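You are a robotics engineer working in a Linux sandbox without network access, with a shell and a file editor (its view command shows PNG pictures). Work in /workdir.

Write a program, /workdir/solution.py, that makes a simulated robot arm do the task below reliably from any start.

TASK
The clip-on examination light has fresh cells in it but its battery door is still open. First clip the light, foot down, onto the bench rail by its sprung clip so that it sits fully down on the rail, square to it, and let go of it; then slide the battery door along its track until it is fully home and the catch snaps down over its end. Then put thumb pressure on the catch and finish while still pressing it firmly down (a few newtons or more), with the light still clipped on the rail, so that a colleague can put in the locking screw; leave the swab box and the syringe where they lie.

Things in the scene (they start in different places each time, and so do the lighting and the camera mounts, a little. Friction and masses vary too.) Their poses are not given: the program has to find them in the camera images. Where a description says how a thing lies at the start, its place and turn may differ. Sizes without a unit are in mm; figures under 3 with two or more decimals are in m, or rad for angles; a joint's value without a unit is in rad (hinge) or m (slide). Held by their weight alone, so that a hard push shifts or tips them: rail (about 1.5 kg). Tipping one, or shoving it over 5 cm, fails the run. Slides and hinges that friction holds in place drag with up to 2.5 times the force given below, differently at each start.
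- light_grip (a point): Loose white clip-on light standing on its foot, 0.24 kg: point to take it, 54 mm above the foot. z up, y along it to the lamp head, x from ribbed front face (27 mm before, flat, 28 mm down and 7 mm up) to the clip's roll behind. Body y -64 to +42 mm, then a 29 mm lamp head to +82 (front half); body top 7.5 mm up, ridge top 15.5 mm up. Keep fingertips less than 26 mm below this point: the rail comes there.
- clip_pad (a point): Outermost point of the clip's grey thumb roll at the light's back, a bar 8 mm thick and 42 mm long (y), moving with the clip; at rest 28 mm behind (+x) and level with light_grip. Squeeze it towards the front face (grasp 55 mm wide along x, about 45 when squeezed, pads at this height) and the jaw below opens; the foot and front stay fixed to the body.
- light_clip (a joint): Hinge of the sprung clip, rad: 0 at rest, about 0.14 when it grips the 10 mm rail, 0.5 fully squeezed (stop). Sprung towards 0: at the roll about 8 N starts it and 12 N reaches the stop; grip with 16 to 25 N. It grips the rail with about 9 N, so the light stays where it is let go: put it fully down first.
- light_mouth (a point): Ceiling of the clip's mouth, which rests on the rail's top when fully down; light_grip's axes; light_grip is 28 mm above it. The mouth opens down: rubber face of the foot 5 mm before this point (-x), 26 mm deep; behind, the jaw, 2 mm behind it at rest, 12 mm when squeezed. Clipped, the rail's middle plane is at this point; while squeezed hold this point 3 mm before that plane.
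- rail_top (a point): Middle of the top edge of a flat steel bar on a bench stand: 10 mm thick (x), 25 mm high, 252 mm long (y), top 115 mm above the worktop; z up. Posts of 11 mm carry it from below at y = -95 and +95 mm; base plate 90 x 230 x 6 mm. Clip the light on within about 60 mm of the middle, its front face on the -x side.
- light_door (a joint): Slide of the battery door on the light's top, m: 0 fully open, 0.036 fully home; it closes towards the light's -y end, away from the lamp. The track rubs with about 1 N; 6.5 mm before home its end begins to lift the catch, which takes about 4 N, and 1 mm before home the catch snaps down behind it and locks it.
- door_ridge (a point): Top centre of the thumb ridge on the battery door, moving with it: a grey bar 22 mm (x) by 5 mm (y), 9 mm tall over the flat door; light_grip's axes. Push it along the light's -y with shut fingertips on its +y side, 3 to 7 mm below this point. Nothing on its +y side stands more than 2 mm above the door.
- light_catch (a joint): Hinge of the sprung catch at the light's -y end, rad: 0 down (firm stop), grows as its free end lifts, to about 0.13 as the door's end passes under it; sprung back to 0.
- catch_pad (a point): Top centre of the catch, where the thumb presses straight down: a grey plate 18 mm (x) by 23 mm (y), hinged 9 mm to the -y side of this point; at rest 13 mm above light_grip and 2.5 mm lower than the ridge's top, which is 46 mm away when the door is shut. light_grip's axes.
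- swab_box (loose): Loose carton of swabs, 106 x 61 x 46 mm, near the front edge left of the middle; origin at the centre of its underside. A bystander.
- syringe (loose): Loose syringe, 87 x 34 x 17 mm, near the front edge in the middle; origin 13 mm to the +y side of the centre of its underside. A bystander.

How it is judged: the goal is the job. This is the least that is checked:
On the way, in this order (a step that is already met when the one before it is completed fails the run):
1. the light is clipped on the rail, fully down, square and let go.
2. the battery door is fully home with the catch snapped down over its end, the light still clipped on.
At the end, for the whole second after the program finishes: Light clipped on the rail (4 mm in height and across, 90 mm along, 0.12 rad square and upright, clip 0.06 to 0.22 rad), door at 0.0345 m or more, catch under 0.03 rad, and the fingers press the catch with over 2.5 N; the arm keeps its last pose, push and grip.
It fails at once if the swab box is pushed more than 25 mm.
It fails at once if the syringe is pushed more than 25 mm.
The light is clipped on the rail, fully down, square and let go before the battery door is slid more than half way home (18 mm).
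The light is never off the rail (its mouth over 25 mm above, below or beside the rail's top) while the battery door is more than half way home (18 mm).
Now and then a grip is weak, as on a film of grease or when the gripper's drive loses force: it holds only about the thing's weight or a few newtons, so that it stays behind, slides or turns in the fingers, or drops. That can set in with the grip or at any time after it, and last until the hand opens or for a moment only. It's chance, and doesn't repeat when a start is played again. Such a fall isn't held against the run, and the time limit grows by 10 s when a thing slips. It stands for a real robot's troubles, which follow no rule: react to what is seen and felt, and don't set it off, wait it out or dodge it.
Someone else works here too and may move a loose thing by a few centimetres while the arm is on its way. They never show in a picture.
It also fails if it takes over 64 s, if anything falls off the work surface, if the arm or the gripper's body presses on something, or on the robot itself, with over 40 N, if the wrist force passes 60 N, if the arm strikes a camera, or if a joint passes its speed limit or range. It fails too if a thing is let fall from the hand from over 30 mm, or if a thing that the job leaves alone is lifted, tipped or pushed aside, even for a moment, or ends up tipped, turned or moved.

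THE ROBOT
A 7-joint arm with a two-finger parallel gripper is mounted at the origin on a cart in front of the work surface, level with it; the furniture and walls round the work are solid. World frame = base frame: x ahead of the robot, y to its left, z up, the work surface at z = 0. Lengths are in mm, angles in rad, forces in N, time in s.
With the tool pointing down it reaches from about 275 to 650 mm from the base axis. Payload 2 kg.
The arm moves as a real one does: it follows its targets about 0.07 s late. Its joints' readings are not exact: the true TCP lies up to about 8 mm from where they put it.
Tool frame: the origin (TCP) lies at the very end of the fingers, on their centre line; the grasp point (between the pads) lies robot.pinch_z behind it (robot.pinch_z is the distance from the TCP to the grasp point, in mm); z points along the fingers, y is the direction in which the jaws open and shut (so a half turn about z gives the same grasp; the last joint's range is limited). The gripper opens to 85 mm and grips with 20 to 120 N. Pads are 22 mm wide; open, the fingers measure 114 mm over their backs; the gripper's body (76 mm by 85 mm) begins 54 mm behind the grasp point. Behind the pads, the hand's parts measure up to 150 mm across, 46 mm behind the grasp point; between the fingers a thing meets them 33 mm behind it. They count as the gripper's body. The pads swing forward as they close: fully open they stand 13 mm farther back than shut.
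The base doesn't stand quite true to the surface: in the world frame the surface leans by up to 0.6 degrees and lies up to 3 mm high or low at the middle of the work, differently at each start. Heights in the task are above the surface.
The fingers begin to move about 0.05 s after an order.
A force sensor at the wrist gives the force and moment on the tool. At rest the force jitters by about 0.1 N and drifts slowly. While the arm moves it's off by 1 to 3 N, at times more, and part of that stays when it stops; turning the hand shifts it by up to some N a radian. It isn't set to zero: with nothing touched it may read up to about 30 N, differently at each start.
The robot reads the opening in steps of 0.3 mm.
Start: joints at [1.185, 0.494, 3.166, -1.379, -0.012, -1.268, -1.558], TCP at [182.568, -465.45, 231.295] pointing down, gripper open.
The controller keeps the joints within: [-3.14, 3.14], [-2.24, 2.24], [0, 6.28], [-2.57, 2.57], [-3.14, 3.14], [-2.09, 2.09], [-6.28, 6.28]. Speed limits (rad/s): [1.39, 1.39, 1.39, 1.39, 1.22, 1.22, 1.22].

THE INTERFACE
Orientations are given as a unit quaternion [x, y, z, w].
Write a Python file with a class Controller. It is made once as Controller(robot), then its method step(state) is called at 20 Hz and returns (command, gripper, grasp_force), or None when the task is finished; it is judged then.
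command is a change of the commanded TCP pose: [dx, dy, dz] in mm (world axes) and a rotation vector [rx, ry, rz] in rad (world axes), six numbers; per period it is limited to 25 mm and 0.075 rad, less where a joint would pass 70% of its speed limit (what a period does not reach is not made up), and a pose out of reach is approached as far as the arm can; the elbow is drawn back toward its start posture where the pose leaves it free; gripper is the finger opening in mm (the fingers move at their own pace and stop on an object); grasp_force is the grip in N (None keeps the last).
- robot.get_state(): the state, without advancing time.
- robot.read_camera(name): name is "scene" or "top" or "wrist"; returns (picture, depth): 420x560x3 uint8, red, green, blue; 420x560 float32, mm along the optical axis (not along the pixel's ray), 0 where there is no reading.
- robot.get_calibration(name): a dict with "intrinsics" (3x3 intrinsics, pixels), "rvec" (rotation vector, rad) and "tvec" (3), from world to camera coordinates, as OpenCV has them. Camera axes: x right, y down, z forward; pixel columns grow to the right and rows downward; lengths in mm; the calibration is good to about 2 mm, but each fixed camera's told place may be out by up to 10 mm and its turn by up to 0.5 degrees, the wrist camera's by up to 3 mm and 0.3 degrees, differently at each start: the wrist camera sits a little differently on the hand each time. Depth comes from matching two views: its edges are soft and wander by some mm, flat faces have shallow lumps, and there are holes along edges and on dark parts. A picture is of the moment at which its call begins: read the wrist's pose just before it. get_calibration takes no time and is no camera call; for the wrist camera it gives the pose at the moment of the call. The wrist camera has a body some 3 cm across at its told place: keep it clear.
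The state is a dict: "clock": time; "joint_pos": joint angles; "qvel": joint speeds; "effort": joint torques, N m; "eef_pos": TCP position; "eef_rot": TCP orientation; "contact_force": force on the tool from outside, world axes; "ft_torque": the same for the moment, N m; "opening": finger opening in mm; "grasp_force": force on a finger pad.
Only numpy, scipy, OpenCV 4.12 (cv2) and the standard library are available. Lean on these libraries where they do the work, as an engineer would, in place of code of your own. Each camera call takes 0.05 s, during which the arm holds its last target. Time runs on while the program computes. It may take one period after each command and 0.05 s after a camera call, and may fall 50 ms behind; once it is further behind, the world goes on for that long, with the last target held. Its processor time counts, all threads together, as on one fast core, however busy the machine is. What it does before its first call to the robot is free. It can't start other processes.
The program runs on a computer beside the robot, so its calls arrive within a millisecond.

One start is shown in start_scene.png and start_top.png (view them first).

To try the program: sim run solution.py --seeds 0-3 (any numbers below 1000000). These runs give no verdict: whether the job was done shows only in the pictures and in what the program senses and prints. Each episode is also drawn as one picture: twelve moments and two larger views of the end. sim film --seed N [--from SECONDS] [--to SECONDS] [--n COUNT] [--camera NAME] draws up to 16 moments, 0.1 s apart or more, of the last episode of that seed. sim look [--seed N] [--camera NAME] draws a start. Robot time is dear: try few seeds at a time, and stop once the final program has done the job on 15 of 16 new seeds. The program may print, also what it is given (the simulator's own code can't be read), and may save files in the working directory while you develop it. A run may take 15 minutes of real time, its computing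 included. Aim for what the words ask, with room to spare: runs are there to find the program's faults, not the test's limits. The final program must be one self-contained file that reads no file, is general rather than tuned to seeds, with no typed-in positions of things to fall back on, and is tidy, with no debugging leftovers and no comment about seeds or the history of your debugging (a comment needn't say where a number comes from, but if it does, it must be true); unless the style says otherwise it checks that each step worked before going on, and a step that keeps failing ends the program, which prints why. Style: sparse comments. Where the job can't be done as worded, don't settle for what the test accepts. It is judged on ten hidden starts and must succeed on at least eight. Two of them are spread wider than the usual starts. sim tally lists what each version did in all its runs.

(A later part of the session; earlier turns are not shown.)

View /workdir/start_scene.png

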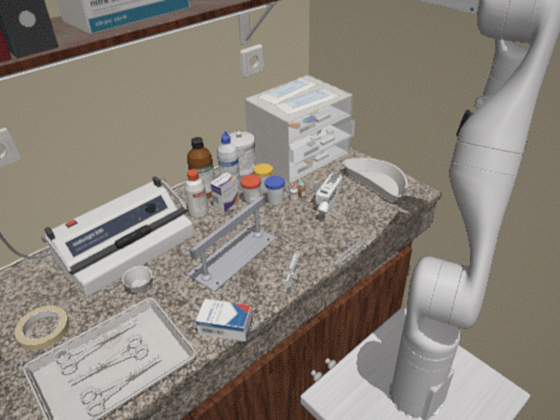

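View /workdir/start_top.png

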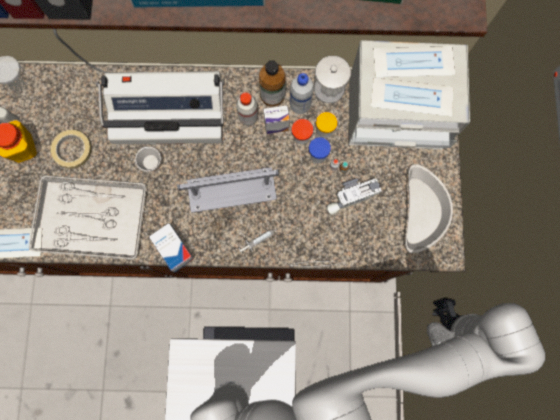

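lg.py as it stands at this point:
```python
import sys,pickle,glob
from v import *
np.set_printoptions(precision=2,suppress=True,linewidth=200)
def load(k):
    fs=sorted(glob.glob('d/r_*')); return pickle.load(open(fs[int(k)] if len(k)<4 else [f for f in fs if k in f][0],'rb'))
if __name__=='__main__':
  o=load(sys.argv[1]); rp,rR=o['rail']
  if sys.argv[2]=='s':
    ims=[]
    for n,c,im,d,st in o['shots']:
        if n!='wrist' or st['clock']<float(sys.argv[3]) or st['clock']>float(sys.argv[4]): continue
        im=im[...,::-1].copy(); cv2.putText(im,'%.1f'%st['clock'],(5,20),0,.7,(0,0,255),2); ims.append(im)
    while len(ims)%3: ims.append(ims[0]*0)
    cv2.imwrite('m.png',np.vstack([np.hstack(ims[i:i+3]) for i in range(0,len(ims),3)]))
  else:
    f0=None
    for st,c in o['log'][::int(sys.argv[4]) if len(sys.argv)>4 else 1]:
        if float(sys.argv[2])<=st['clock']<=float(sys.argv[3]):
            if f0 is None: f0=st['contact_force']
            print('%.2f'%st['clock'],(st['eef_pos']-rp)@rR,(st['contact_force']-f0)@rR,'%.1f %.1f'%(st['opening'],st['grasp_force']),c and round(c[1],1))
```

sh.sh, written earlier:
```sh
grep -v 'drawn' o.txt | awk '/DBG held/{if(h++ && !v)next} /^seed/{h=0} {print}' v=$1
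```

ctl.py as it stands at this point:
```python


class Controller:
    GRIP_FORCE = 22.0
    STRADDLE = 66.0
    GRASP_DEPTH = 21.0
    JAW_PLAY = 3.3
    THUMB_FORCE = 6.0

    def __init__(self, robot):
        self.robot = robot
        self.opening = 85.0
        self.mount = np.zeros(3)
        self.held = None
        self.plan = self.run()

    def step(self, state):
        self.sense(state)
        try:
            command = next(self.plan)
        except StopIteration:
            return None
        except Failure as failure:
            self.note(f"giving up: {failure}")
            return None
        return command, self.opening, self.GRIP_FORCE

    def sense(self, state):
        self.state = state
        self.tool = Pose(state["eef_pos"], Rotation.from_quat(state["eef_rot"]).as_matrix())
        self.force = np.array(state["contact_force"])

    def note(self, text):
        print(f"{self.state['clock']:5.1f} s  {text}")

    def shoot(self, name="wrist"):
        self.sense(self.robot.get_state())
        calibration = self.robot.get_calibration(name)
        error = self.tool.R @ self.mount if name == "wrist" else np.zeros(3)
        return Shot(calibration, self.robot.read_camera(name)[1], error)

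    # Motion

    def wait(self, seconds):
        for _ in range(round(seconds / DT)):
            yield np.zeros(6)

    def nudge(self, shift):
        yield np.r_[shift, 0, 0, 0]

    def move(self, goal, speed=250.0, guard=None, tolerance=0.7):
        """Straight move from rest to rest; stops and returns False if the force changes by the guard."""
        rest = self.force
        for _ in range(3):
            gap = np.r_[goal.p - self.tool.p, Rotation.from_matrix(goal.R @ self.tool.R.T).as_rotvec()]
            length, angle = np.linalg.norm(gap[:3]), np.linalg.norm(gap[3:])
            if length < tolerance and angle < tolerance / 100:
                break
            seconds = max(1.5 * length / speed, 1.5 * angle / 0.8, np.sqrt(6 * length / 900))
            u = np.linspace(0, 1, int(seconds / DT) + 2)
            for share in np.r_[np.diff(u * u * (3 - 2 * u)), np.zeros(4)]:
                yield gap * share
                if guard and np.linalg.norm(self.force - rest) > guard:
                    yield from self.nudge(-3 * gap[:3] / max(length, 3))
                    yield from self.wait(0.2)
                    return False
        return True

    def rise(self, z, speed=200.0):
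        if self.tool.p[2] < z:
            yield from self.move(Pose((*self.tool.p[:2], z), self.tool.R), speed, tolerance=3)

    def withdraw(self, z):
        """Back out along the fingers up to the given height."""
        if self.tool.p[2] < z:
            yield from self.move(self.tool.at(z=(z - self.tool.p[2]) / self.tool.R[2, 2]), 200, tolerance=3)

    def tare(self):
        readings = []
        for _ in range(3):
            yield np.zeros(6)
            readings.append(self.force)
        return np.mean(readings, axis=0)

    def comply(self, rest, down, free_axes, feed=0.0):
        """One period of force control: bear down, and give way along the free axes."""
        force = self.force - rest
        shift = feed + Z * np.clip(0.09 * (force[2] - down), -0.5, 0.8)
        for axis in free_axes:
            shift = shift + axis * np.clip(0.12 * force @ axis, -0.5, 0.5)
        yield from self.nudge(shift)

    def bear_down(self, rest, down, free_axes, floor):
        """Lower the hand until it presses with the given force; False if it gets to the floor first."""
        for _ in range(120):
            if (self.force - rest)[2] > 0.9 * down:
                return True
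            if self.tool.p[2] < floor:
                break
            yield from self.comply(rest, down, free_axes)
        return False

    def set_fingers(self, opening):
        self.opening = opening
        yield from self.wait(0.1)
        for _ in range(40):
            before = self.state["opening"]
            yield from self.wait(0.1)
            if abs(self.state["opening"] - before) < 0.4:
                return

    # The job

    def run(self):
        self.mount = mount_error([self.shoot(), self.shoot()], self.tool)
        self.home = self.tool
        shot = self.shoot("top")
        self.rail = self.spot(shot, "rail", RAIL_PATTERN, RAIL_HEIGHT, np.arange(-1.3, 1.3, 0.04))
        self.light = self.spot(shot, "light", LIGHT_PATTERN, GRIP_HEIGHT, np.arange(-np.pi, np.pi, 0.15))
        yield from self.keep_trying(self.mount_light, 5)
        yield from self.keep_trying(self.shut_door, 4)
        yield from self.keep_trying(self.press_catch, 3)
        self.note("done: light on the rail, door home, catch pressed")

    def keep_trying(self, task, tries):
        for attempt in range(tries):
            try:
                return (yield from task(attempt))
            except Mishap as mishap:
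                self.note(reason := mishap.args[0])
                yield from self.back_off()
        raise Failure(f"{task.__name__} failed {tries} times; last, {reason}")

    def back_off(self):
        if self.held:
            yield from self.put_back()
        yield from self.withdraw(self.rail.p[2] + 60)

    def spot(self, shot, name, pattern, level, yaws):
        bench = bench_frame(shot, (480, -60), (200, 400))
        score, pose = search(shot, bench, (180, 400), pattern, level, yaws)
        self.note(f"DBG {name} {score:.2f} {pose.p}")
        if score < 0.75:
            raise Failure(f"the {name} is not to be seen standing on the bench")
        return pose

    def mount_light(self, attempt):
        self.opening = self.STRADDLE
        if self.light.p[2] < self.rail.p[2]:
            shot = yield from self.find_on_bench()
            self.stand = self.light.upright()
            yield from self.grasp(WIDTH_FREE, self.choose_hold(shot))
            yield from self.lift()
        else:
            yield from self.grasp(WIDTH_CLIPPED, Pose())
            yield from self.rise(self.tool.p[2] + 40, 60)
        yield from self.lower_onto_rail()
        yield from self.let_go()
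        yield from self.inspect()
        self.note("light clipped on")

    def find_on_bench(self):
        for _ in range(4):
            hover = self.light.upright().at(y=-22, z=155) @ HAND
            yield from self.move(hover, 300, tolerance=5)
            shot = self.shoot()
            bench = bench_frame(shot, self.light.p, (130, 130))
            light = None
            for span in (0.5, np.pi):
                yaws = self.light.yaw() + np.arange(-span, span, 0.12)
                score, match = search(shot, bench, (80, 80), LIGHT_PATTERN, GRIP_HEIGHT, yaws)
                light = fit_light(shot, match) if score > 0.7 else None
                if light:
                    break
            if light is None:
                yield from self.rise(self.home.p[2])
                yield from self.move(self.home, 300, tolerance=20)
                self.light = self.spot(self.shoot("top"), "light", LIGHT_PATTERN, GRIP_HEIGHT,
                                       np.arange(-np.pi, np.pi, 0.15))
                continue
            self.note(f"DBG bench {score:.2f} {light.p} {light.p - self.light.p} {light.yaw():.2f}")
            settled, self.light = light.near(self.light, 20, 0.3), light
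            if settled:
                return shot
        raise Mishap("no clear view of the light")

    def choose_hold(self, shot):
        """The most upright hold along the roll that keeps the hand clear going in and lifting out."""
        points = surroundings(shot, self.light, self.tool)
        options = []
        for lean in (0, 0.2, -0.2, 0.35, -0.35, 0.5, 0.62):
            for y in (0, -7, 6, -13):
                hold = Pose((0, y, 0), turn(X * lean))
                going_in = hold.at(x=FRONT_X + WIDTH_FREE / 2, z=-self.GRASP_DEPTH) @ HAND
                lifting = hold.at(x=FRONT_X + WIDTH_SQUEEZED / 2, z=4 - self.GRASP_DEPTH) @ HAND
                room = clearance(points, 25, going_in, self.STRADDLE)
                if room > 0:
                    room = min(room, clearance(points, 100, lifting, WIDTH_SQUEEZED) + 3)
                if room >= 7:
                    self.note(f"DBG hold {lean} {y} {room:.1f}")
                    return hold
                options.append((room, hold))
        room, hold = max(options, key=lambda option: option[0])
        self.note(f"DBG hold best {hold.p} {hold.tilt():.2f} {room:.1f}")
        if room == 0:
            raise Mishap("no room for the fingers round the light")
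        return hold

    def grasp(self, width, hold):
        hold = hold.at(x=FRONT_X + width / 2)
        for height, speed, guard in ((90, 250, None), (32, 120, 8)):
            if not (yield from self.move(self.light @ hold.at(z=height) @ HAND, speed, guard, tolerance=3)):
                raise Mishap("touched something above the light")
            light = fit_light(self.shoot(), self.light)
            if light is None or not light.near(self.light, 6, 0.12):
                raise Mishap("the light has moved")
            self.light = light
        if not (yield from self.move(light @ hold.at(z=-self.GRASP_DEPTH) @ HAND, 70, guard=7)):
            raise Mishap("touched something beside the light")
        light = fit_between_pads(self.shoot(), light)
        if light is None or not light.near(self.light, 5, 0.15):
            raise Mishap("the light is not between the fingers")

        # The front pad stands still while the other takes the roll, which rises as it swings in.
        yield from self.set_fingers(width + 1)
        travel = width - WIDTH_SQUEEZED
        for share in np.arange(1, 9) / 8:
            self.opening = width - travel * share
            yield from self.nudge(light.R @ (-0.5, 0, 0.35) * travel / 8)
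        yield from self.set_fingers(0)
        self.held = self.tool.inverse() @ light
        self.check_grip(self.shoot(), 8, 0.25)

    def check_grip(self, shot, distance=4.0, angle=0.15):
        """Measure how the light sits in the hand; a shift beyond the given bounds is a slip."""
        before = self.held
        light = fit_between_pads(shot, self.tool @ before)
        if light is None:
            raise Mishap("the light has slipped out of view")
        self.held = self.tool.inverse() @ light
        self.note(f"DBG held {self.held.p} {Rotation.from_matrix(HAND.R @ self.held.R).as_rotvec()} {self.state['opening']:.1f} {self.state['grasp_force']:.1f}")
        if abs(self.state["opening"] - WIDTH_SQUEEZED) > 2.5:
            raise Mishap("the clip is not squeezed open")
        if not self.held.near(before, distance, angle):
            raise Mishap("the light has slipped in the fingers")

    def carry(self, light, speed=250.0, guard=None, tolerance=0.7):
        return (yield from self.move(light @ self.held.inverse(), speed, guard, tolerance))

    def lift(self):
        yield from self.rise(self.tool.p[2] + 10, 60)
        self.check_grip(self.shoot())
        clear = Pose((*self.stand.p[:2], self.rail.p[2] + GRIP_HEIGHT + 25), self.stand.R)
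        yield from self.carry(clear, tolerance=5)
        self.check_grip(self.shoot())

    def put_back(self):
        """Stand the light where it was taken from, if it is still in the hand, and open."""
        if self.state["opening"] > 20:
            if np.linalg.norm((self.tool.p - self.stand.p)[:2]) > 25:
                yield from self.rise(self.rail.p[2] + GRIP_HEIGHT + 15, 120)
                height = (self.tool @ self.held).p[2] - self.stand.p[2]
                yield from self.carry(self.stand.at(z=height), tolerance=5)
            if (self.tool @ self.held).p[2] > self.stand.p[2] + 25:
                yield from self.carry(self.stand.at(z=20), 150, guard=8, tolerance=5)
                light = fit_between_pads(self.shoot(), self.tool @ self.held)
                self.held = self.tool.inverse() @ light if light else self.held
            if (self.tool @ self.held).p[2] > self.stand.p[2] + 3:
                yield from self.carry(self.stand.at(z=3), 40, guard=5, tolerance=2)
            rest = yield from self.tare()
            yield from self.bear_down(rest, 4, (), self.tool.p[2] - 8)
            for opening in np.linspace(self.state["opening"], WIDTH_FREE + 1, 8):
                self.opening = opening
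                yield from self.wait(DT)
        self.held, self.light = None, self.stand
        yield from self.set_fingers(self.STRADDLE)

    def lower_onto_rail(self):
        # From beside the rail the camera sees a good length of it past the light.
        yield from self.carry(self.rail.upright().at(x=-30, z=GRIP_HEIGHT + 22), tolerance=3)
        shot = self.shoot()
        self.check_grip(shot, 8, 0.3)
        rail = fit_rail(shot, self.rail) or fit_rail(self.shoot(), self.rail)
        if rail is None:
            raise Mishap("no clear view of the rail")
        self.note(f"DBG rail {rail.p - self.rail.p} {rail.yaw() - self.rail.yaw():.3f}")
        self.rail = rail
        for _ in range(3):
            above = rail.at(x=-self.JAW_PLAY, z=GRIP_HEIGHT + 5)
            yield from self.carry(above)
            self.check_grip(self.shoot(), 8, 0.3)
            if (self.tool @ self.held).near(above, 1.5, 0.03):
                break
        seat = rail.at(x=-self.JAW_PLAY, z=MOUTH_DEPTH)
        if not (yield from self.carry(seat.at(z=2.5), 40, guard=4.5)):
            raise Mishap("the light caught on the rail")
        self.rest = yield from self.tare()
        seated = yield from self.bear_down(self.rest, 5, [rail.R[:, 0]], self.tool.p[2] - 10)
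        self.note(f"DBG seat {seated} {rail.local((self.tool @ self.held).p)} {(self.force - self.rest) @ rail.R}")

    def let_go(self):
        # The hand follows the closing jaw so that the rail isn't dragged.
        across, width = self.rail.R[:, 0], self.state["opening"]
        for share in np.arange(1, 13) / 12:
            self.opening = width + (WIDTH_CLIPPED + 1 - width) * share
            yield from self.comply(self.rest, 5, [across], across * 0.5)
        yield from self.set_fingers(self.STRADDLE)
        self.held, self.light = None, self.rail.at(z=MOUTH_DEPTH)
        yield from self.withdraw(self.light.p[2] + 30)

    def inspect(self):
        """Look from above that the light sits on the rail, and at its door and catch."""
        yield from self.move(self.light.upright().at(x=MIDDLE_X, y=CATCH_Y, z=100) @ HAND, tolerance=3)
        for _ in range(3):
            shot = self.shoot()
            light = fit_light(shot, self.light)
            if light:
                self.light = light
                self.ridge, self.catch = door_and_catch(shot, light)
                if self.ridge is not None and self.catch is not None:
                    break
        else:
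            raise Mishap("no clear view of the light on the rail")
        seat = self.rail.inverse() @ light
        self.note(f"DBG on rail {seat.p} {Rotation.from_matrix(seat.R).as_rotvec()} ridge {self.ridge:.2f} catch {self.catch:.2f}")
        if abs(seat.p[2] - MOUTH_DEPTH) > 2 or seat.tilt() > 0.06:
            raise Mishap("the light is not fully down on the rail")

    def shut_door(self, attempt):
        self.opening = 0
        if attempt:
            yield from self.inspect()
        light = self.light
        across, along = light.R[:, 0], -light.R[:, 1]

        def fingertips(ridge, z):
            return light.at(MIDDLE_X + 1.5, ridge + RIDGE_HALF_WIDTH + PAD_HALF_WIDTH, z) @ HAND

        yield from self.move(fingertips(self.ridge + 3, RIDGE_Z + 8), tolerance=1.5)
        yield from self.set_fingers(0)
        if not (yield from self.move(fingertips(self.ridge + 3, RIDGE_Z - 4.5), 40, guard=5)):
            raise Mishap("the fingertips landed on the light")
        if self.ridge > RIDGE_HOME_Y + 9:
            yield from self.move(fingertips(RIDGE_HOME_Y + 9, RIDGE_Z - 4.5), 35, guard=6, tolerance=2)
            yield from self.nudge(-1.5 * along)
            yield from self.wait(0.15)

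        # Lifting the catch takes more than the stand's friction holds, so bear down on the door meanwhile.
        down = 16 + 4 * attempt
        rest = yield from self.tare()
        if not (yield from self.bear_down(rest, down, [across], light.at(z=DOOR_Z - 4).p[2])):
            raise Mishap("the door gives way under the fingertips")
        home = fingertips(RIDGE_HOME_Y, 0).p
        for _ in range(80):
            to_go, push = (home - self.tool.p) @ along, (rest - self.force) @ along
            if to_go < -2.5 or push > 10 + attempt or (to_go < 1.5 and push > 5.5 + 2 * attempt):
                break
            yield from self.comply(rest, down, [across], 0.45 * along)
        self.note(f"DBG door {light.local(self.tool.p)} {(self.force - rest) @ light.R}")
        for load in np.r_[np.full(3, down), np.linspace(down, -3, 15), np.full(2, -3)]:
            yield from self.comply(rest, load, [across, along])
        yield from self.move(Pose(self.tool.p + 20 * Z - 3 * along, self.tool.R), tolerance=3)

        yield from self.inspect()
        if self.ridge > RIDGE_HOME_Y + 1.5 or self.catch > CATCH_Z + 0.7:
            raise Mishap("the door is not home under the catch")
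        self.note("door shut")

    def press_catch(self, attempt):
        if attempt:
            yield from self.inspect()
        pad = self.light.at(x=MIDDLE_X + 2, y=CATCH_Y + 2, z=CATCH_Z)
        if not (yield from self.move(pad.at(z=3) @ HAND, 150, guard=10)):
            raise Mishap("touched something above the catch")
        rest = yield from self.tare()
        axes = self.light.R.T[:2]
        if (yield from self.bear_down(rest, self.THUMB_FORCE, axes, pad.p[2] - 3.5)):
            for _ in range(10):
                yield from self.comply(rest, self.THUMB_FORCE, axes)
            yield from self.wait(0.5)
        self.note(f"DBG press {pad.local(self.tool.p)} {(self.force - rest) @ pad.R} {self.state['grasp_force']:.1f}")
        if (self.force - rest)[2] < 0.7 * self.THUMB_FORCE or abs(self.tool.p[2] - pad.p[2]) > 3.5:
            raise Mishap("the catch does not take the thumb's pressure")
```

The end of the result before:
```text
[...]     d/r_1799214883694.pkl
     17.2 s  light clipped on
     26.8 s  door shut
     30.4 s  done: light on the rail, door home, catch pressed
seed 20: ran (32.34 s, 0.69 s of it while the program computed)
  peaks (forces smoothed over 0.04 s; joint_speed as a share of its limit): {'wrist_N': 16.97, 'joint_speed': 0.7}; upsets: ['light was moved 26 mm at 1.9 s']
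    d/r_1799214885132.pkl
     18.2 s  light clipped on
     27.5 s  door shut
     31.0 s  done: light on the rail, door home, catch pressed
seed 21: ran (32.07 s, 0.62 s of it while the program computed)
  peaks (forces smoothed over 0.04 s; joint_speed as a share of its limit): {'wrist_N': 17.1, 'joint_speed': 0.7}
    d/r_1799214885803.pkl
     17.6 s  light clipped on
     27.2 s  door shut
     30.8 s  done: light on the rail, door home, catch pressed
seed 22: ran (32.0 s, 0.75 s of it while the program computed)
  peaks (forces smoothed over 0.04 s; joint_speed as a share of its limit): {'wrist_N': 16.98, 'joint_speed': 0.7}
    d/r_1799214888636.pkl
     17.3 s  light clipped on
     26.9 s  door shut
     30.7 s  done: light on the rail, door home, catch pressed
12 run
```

```bash
cd /workdir; python3 - <<'E'
s=open('ctl.py').read()
a=s.index("    def back_off(self):"); b=s.index("    def spot(")
s=s[:a]+'''    def back_off(self):
        if self.held:
            seat = self.rail.local((self.tool @ self.held).p)
            if abs(seat[0]) < 12 and abs(seat[1]) < 60 and 15 < seat[2] < GRIP_HEIGHT - 6:
                yield from self.let_go((yield from self.tare()), 0)
            else:
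                yield from self.put_back()
        yield from self.withdraw(self.rail.p[2] + 60)

'''+s[b:]
a=s.index("        if self.light.p[2] < self.rail.p[2]:"); b=s.index("    def find_on_bench(")
s=s[:a]+'''        if self.light.p[2] > self.rail.p[2] and (yield from self.look_at_rail()):
            if self.seated():
                return
            yield from self.grasp(WIDTH_CLIPPED, Pose())
            yield from self.move(Pose(self.tool.p + self.rail.R @ (-4, 0, 45), self.tool.R), 60, tolerance=3)
        else:
            shot = yield from self.find_on_bench()
            self.stand = self.light.upright()
            yield from self.grasp(WIDTH_FREE, self.choose_hold(shot))
            yield from self.lift()
        rest = yield from self.lower_onto_rail()
        yield from self.let_go(rest, self.SEAT_FORCE)
        yield from self.inspect()

'''+s[b:]
s=s.replace('''        yield from self.keep_trying(self.shut_door, 4)
''','''        self.note("light clipped on")
        yield from self.keep_trying(self.shut_door, 4)
        self.note("door shut")
''').replace('''under the catch")
        self.note("door shut")
''','''under the catch")
''')
s=s.replace("    THUMB_FORCE = 6.0\n","    SEAT_FORCE = 5.0\n    THUMB_FORCE = 6.0\n")
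s=s.replace('''        for _ in range(4):
            hover =''','''        self.light = Pose((*self.light.p[:2], self.stand.p[2]), self.light.R)
        for _ in range(4):
            hover =''')
s=s.replace('''        self.light = self.spot(shot, "light", LIGHT''','''        self.light = self.stand = self.spot(shot, "light", LIGHT''')
a=s.index("        self.rest = yield from self.tare()"); b=s.index("    def shut_door(")
s=s[:a]+'''        rest = yield from self.tare()
        seated = yield from self.bear_down(rest, self.SEAT_FORCE, [rail.R[:, 0]], self.tool.p[2] - 7)
        self.note(f"DBG seat {seated} {rail.local((self.tool @ self.held).p)} {(self.force - rest) @ rail.R}")
        if not seated:
            raise Mishap("the light does not rest on the rail")
        return rest

    def let_go(self, rest, down):
        # The hand follows the closing jaw so that the rail isn't dragged.
        across, width = self.rail.R[:, 0], self.state["opening"]
        if WIDTH_SQUEEZED - 3 < width < WIDTH_CLIPPED:
            step = (WIDTH_CLIPPED + 1 - width) / 12
            for k in range(1, 13):
                self.opening = width + k * step
                yield from self.comply(rest, down, [across], 0.8 * step * across)
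        yield from self.set_fingers(self.STRADDLE)
        self.held, self.light = None, self.rail.at(z=MOUTH_DEPTH)
        yield from self.withdraw(self.light.p[2] + 30)

    def look_at_rail(self):
        """Measure the light on the rail, its door and its catch from above; False if it isn't there."""
        yield from self.move(self.light.upright().at(x=MIDDLE_X, y=CATCH_Y, z=100) @ HAND, tolerance=3)
        for z, pitch in ((0, 0), (0, 0), (14, 0), (10, 0.25), (10, -0.25)):
            shot = self.shoot()
            light = fit_light(shot, self.light @ Pose((0, 0, z), turn(X * pitch)))
            if light:
                self.light = light
                self.ridge, self.catch = door_and_catch(shot, light)
                if self.ridge is not None and self.catch is not None:
                    return True
        return False

    def seated(self):
        seat = self.rail.inverse() @ self.light
        self.note(f"DBG on rail {seat.p} {Rotation.from_matrix(seat.R).as_rotvec()} ridge {self.ridge:.2f} catch {self.catch:.2f}")
        return abs(seat.p[2] - MOUTH_DEPTH) < 2 and seat.tilt() < 0.06

    def inspect(self):
        if not (yield from self.look_at_rail()):
            raise Mishap("the light is not to be seen on the rail")
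        if not self.seated():
            raise Mishap("the light is not fully down on the rail")

'''+s[b:]
open('ctl.py','w').write(s)
E
cat > inj.py <<'E'

_D=Controller
class Controller(_D):
    t0=None; over=False
    def step(s,st):
        o=super().step(st)
        if o is None or s.over: return o
        kind,when,w,dur=FAULT
        if s.t0 is None:
            z=s.rail.local((s.tool@s.held).p) if s.held else None
            if when=='grip' and s.opening<55 or z is not None and (when=='carry' and z[2]>60 and abs(z[1])<130 or when=='lift' and z[2]>-35 or when=='insert' and abs(z[1])<10 and z[2]<43):
                s.t0=st['clock']; s.note('INJECT '+kind)
        if s.t0 is not None:
            if st['clock']-s.t0>dur or o[1]>60: s.over=True
            else: return o[0],max(o[1],w),o[2]
        return o
E
i=0; for f in "'nogrip','grip',56,99" "'weakdrive','carry',53.5,99" "'drop','carry',60,0.4" "'jawshut','insert',53.5,99" "'slide','lift',58,0.16" "'dropin','insert',62,0.3"; do i=$((i+1)); (cat per.py ctl.py dbg.py; echo "FAULT=($f)"; cat inj.py) > f$i.py; sim run f$i.py --seeds $((30+i)) > o$i.txt; done; cat o[1-6].txt > o.txt; sh sh.sh 1 | grep -v -e 'DBG rail' -e 'DBG light' -e printed
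```

```text
seed 31: ran (39.76 s, 0.76 s of it while the program computed)
  peaks (forces smoothed over 0.04 s; joint_speed as a share of its limit): {'wrist_N': 17.08, 'joint_speed': 0.62}; upsets: ['light was moved 18 mm at 2.4 s']
    d/r_1799215023197.pkl
      3.2 s  DBG bench 0.92 [ 522.828 -212.066   60.739] [-1.35  13.287  4.019] 0.04
      3.2 s  DBG hold 0 0 31.6
      6.9 s  INJECT nogrip
      7.5 s  DBG held [ -0.419  -0.459 -17.866] [ 0.002 -0.051  0.001] 56.0 0.3
      7.5 s  the clip is not squeezed open
     11.7 s  DBG bench 0.97 [ 519.962 -211.125   60.665] [-2.866  0.941 -0.075] 0.04
     11.7 s  DBG hold 0 0 33.6
     16.0 s  DBG held [ -0.435  -4.912 -15.576] [ 0.     0.108 -0.001] 45.7 22.6
     16.6 s  DBG held [ -0.635  -5.112 -15.565] [ 0.002  0.105 -0.001] 45.7 22.4
     17.8 s  DBG held [ -0.435  -5.107 -15.519] [ 0.003  0.108 -0.001] 45.7 22.5
     19.4 s  DBG held [ -0.235  -4.91  -15.556] [ 0.001  0.104 -0.001] 45.7 22.5
     20.1 s  DBG held [ -0.435  -4.911 -15.568] [ 0.002  0.108 -0.001] 45.7 22.5
     22.8 s  DBG seat True [-3.222  0.019 27.565] [-0.152  0.122  4.781]
     25.5 s  DBG on rail [ 0.53 -2.4  28.06] [-0.    -0.015 -0.   ] ridge 22.75 catch 12.82
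     25.5 s  light clipped on
     32.2 s  DBG door [-8.057  7.508  4.807] [ 0.157  5.965 15.779]
     34.8 s  DBG on rail [ 0.424 -2.8   27.936] [ 0.002 -0.007  0.002] ridge -6.75 catch 13.02
     34.8 s  door shut
     38.5 s  DBG press [-0.069  0.054 -0.798] [-0.113 -0.032  5.755] 2.8
     38.5 s  done: light on the rail, door home, catch pressed
1 run
seed 32: ran (48.09 s, 0.74 s of it while the program computed)
  peaks (forces smoothed over 0.04 s; joint_speed as a share of its limit): {'wrist_N': 17.03, 'joint_speed': 0.68}
    d/r_1799215085074.pkl
      2.8 s  DBG bench 0.97 [ 431.629 -236.642   60.141] [  5.818 -14.308   2.379] 0.10
      2.8 s  DBG hold 0 0 46.0
      7.0 s  DBG held [ -0.157  -5.06  -15.775] [0.004 0.096 0.   ] 45.4 22.8
      7.6 s  DBG held [ -0.358  -5.054 -15.711] [0.002 0.096 0.   ] 45.4 22.6
      8.8 s  DBG held [ -0.557  -4.86  -15.784] [0.004 0.093 0.   ] 45.4 22.6
      9.6 s  INJECT weakdrive
     10.6 s  DBG held [  0.073  -0.66  -19.561] [0.004 0.015 0.001] 53.5 9.9
     10.6 s  the clip is not squeezed open
     19.1 s  DBG bench 0.97 [ 431.117 -239.758   60.039] [-0.512 -3.116 -0.102] 0.10
     19.1 s  DBG hold 0 0 49.0
     23.4 s  DBG held [ -0.552  -5.103 -15.821] [0.001 0.094 0.   ] 45.4 22.9
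     23.9 s  DBG held [ -0.352  -5.099 -15.779] [ 0.005  0.095 -0.   ] 45.4 22.6
     25.1 s  DBG held [ -0.552  -4.901 -15.818] [ 0.004  0.092 -0.   ] 45.4 22.7
     26.9 s  DBG held [ -0.352  -5.098 -15.766] [ 0.003  0.093 -0.   ] 45.4 22.7
     28.0 s  DBG held [ -0.152  -5.1   -15.788] [ 0.002  0.095 -0.   ] 45.4 22.7
     30.6 s  DBG seat True [-2.879  0.005 27.73 ] [-0.265 -0.097  4.501]
     33.3 s  DBG on rail [ 0.088 -2.4   28.068] [ 0.002 -0.011 -0.005] ridge 24.40 catch 12.90
     33.3 s  light clipped on
     40.3 s  DBG door [-7.795  6.986  5.186] [-0.043  5.511 15.815]
     43.0 s  DBG on rail [ 0.219 -2.401 28.152] [ 0.001 -0.016 -0.004] ridge -6.82 catch 12.96
     43.0 s  door shut
     46.8 s  DBG press [ 0.057 -0.188 -0.58 ] [-0.249  0.098  5.763] 2.9
     46.8 s  done: light on the rail, door home, catch pressed
1 run
seed 33: ran (20.44 s, 1.29 s of it while the program computed)
  peaks (forces smoothed over 0.04 s; joint_speed as a share of its limit): {'wrist_N': 3.15, 'joint_speed': 0.7}; upsets: ['light was moved 18 mm at 3.1 s']
    d/r_1799215161802.pkl
      3.3 s  DBG bench 0.96 [ 564.707 -199.154   58.581] [27.028  4.758  0.761] 0.09
      4.0 s  DBG bench 0.97 [ 565.    -199.756   58.337] [ 0.293 -0.602 -0.243] 0.09
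      4.0 s  DBG hold best [0. 6. 0.] 0.35 4.4
      8.5 s  DBG held [  3.874  -5.219 -14.071] [0.354 0.1   0.017] 45.4 23.0
      9.1 s  DBG held [  4.413  -5.211 -13.798] [0.357 0.102 0.017] 45.4 22.9
     10.3 s  DBG held [  4.603  -5.211 -13.735] [0.355 0.105 0.017] 45.4 22.9
     11.3 s  INJECT drop
     12.3 s  the light has slipped out of view
     18.8 s  giving up: the light is not to be seen standing on the bench
1 run
seed 34: ran (41.73 s, 0.73 s of it while the program computed)
  peaks (forces smoothed over 0.04 s; joint_speed as a share of its limit): {'wrist_N': 16.99, 'joint_speed': 0.7}
    d/r_1799215203469.pkl
      3.0 s  DBG bench 0.96 [ 443.078 -285.75    57.066] [14.248  8.047  2.281] -0.08
      3.0 s  DBG hold 0 0 55.0
      7.3 s  DBG held [ -0.865  -5.106 -15.48 ] [ 0.005  0.107 -0.   ] 45.7 22.6
      7.9 s  DBG held [ -1.065  -5.201 -15.431] [ 0.008  0.112 -0.   ] 45.7 22.3
      9.1 s  DBG held [ -1.265  -5.404 -15.448] [ 0.005  0.11  -0.   ] 45.7 22.4
     10.7 s  DBG held [ -1.065  -5.208 -15.495] [ 0.005  0.11  -0.   ] 45.7 22.4
     11.5 s  DBG held [ -1.265  -5.104 -15.464] [ 0.007  0.108 -0.   ] 45.7 22.4
     12.3 s  INJECT jawshut
     12.7 s  the light caught on the rail
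     14.8 s  DBG on rail [ 0.509 -3.2   37.704] [-0.008 -0.006  0.002] ridge 25.74 catch 12.72
     19.0 s  DBG held [ -0.837  -4.872 -17.186] [0.005 0.06  0.   ] 44.8 24.0
     21.1 s  DBG held [ -0.637  -5.071 -17.158] [ 0.006  0.063 -0.   ] 44.8 24.0
     21.8 s  DBG held [ -0.837  -4.874 -17.224] [ 0.007  0.059 -0.   ] 44.8 24.0
     24.4 s  DBG seat True [-2.827  0.135 27.17 ] [-0.418 -0.057  4.615]
     27.1 s  DBG on rail [ 0.141 -2.4   28.123] [-0.002 -0.008 -0.005] ridge 25.48 catch 12.95
     27.1 s  light clipped on
     34.1 s  DBG door [-7.817  6.999  4.622] [ 0.148  5.67  15.719]
     36.7 s  DBG on rail [ 0.167 -2.    28.18 ] [-0.001 -0.011 -0.004] ridge -7.78 catch 12.69
     36.7 s  door shut
     40.4 s  DBG press [ 0.154  0.032 -1.322] [-0.162  0.106  5.806] 2.8
     40.4 s  done: light on the rail, door home, catch pressed
1 run
seed 35: stopped at 64.00 s: out of time (64.0 s, 2.73 s of it while the program computed)
  peaks (forces smoothed over 0.04 s; joint_speed as a share of its limit): {'wrist_N': 3.25, 'joint_speed': 0.69}; upsets: ['light was moved 22 mm at 1.7 s']
    d/r_1799215268627.pkl
      2.8 s  DBG bench 0.98 [ 514.24  -351.679   58.657] [ 10.165 -21.263   0.161] 0.18
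      3.5 s  DBG bench 0.97 [ 513.827 -352.329   58.543] [-0.413 -0.651 -0.114] 0.18
      3.5 s  DBG hold 0 0 46.0
      7.8 s  DBG held [ -0.477  -4.935 -15.983] [0.005 0.096 0.   ] 45.4 22.6
      8.3 s  DBG held [ -0.677  -4.93  -15.929] [ 0.007  0.095 -0.   ] 45.4 22.5
      8.7 s  INJECT slide
      9.5 s  the light has slipped out of view
     47.8 s  no clear view of the light
1 run
seed 36: ran (43.92 s, 0.77 s of it while the program computed)
  peaks (forces smoothed over 0.04 s; joint_speed as a share of its limit): {'wrist_N': 16.66, 'joint_speed': 0.7}
    d/r_1799215351584.pkl
      3.4 s  DBG bench 0.96 [ 547.784 -165.976   60.872] [13.096  7.982  3.273] 0.56
      3.4 s  DBG hold 0 0 37.0
      7.7 s  DBG held [ -0.078  -5.295 -15.725] [ 0.001  0.098 -0.   ] 45.4 22.9
      8.3 s  DBG held [  0.122  -5.241 -15.687] [ 0.002  0.099 -0.001] 45.4 22.9
      9.5 s  DBG held [ -0.079  -5.186 -15.637] [ 0.003  0.102 -0.001] 45.4 22.9
     11.7 s  DBG held [  0.122  -5.053 -15.82 ] [-0.002  0.096 -0.   ] 45.4 22.9
     12.8 s  DBG held [ -0.078  -5.045 -15.736] [ 0.002  0.096 -0.001] 45.4 22.9
     13.6 s  INJECT dropin
     14.1 s  the light caught on the rail
     16.9 s  DBG on rail [-0.289 -1.6   30.572] [ 0.    -0.022 -0.003] ridge 23.64 catch 12.95
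     21.1 s  DBG held [ -0.036  -5.035 -17.259] [0.004 0.059 0.   ] 44.8 23.8
     23.1 s  DBG held [  0.165  -4.838 -17.304] [0.003 0.057 0.   ] 44.8 23.8
     24.2 s  DBG held [ -0.036  -5.034 -17.236] [0.003 0.06  0.   ] 44.8 23.8
     26.6 s  DBG seat True [-3.138  0.031 27.586] [-0.269 -0.342  4.5  ]
     29.3 s  DBG on rail [-0.517 -1.6   28.265] [ 0.    -0.018 -0.006] ridge 23.30 catch 12.83
     29.3 s  light clipped on
     36.2 s  DBG door [-7.693  6.601  4.952] [-0.129  5.744 15.909]
     38.9 s  DBG on rail [-0.643 -1.599 28.217] [ 0.002 -0.015 -0.005] ridge -7.40 catch 12.92
     38.9 s  door shut
     42.6 s  DBG press [ 0.068  0.11  -0.545] [-0.19   0.042  5.735] 2.9
     42.6 s  done: light on the rail, door home, catch pressed
1 run
```

```bash
cd /workdir; python3 lg.py 268627 s 8 24; cp m.png m2.png; python3 lg.py 161802 s 3 24
```

View /workdir/m2.png

View /workdir/m.png

```text
Traceback (most recent call last):
  File "/workdir/lg.py", line 7, in <module>
    o=load(sys.argv[1]); rp,rR=o['rail']
  File "/workdir/lg.py", line 5, in load
    fs=sorted(glob.glob('d/r_*')); return pickle.load(open(fs[int(k)] if len(k)<4 else [f for f in fs if k in f][0],'rb'))
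                                                                                       ~~~~~~~~~~~~~~~~~~~~~~~~~^^^
IndexError: list index out of range
```

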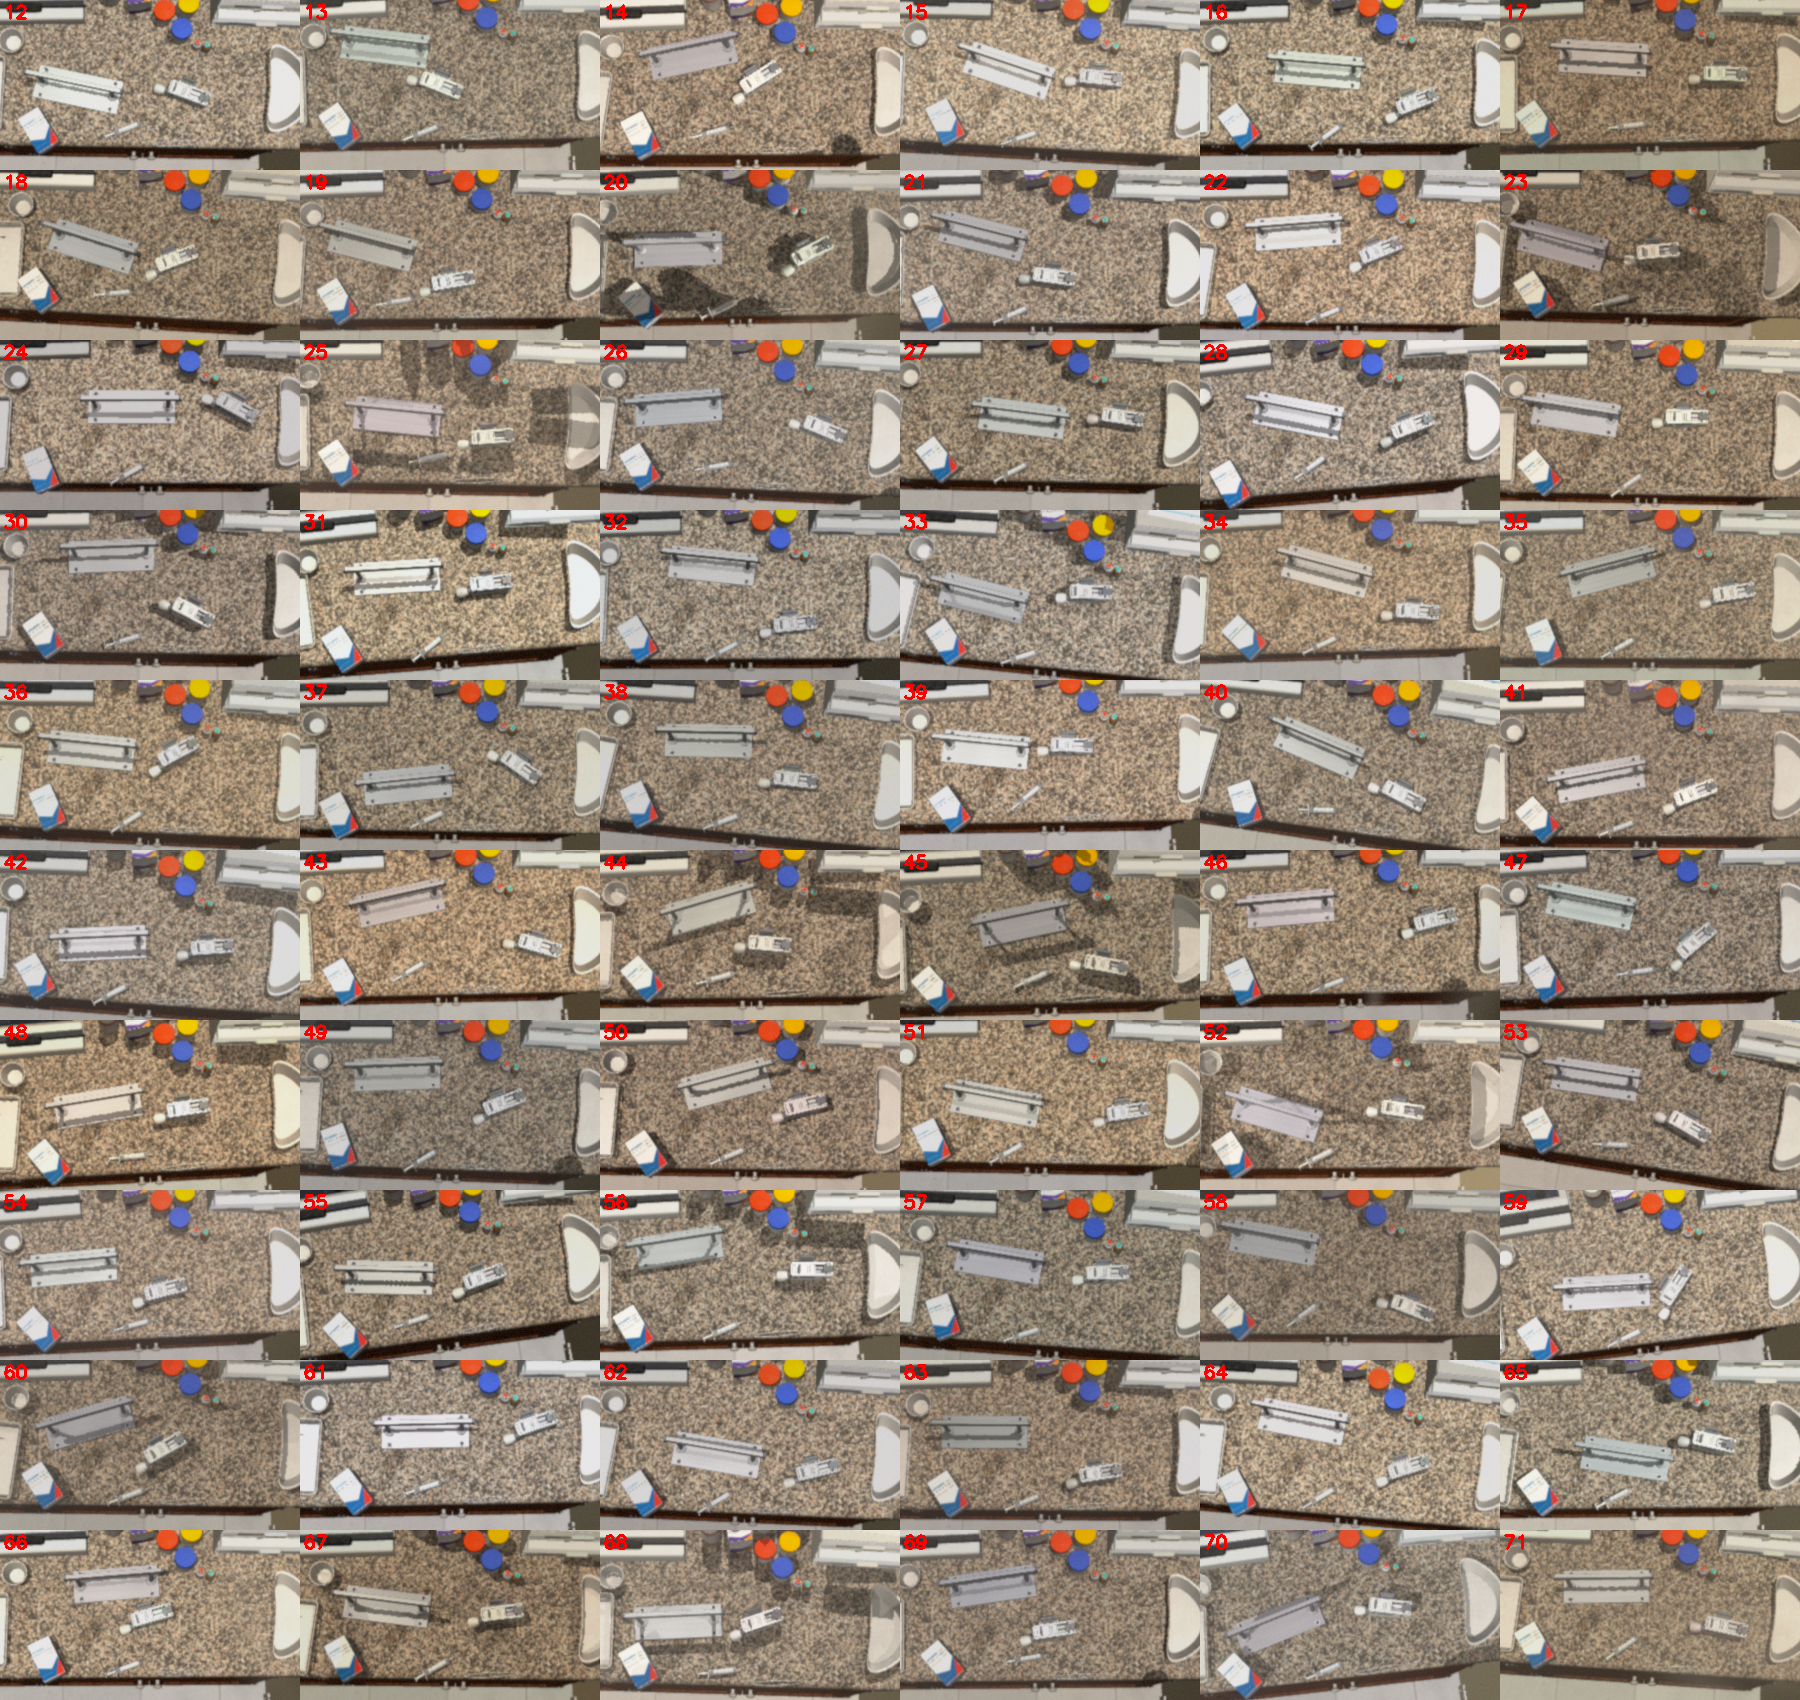

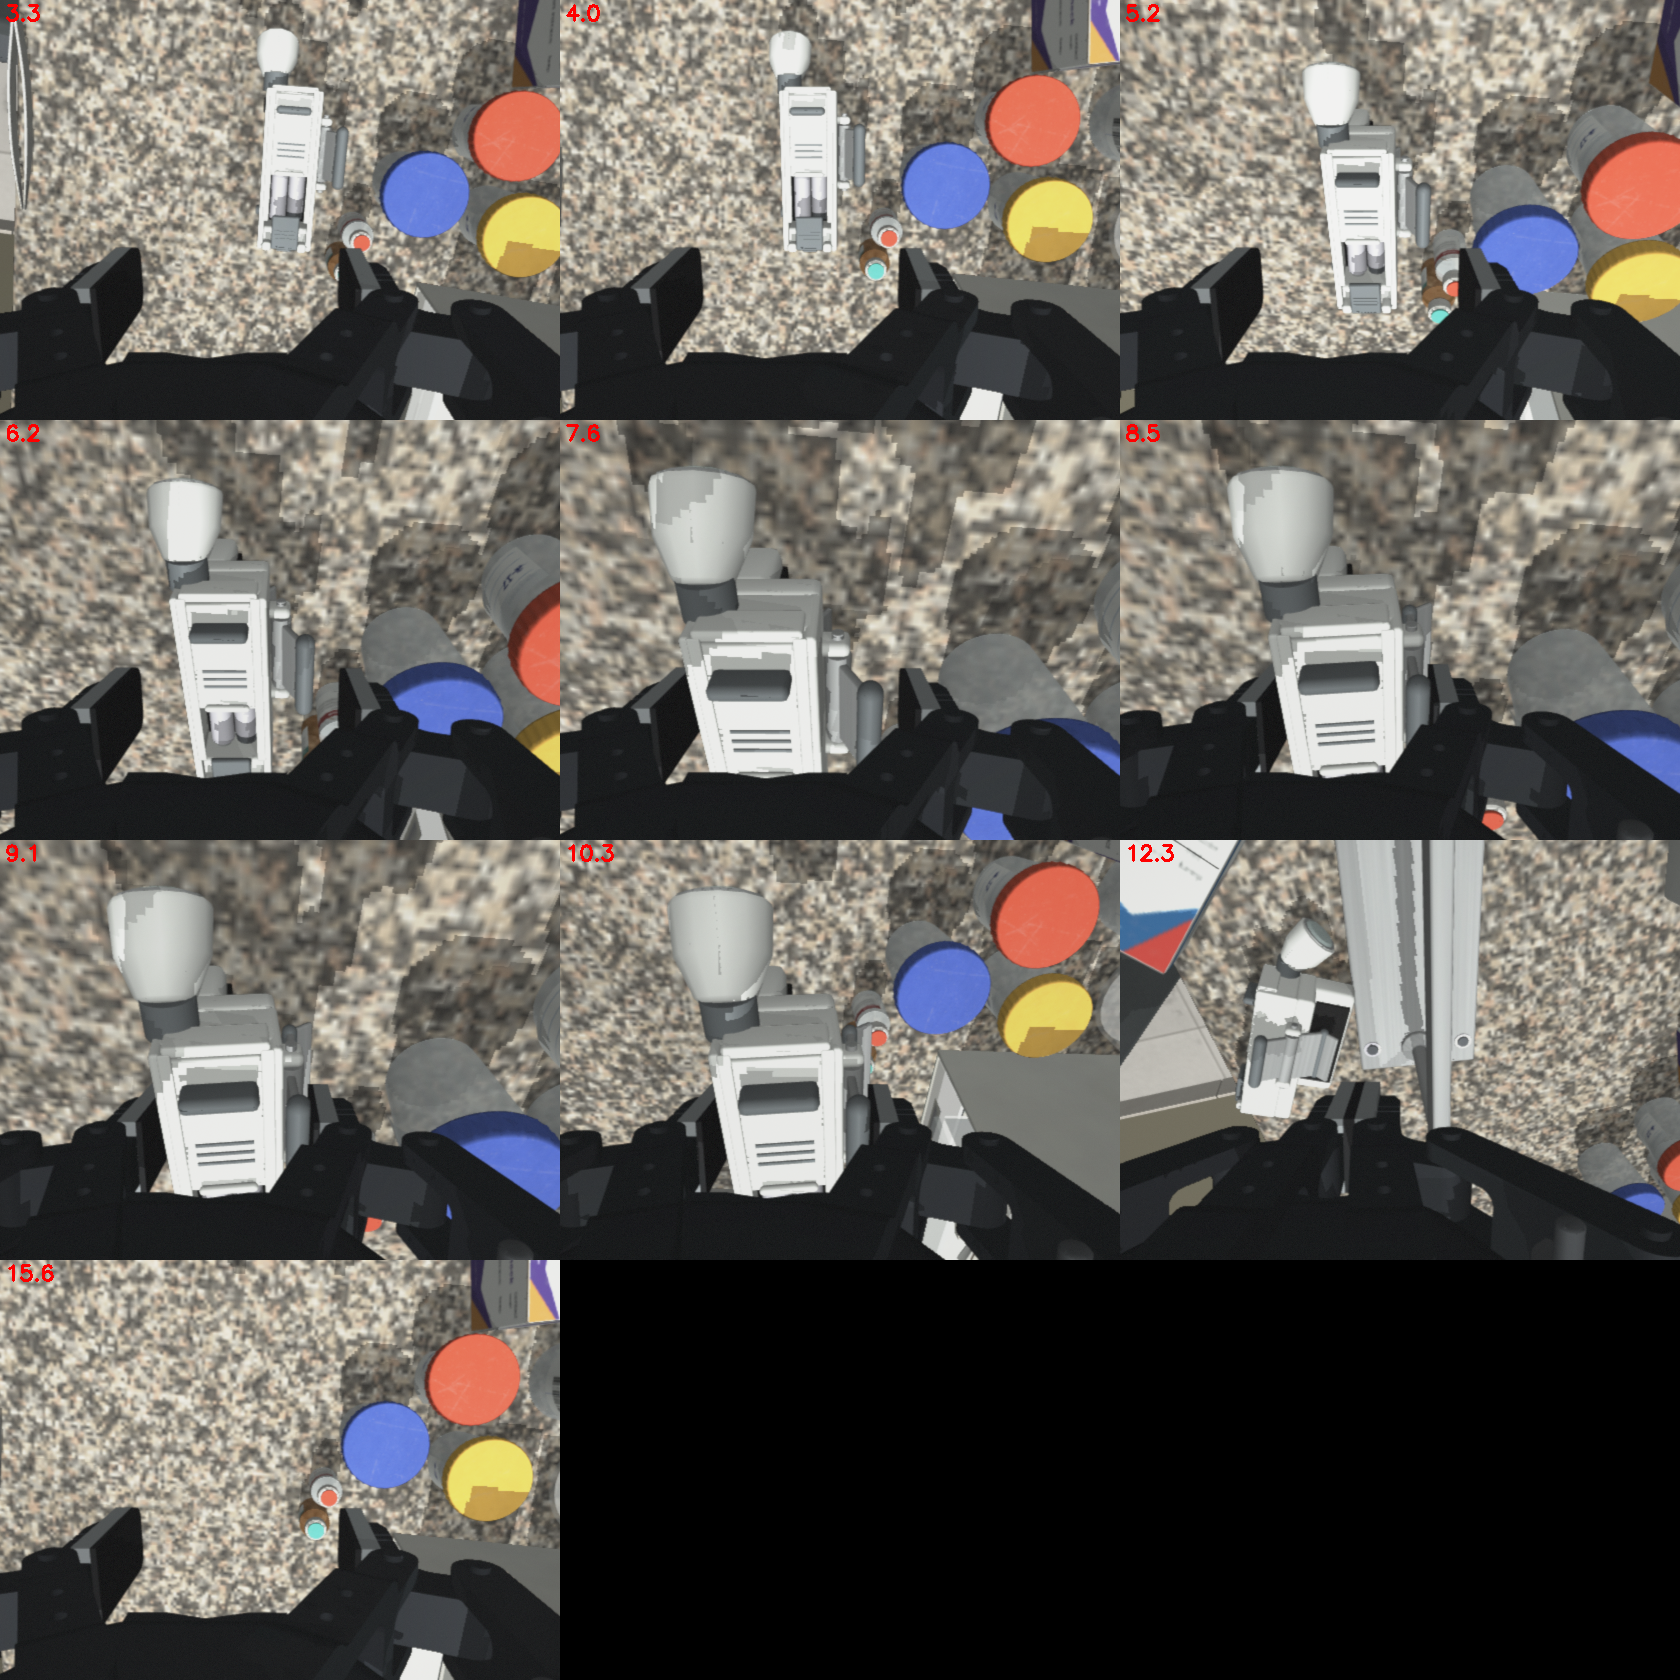

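```bash
cd /workdir; sim film --seed 35 --from 8.5 --to 14 --n 12 --camera wrist
```

```text
picture: /workdir/pics/part_1_35.png
```

View /workdir/pics/part_1_35.png

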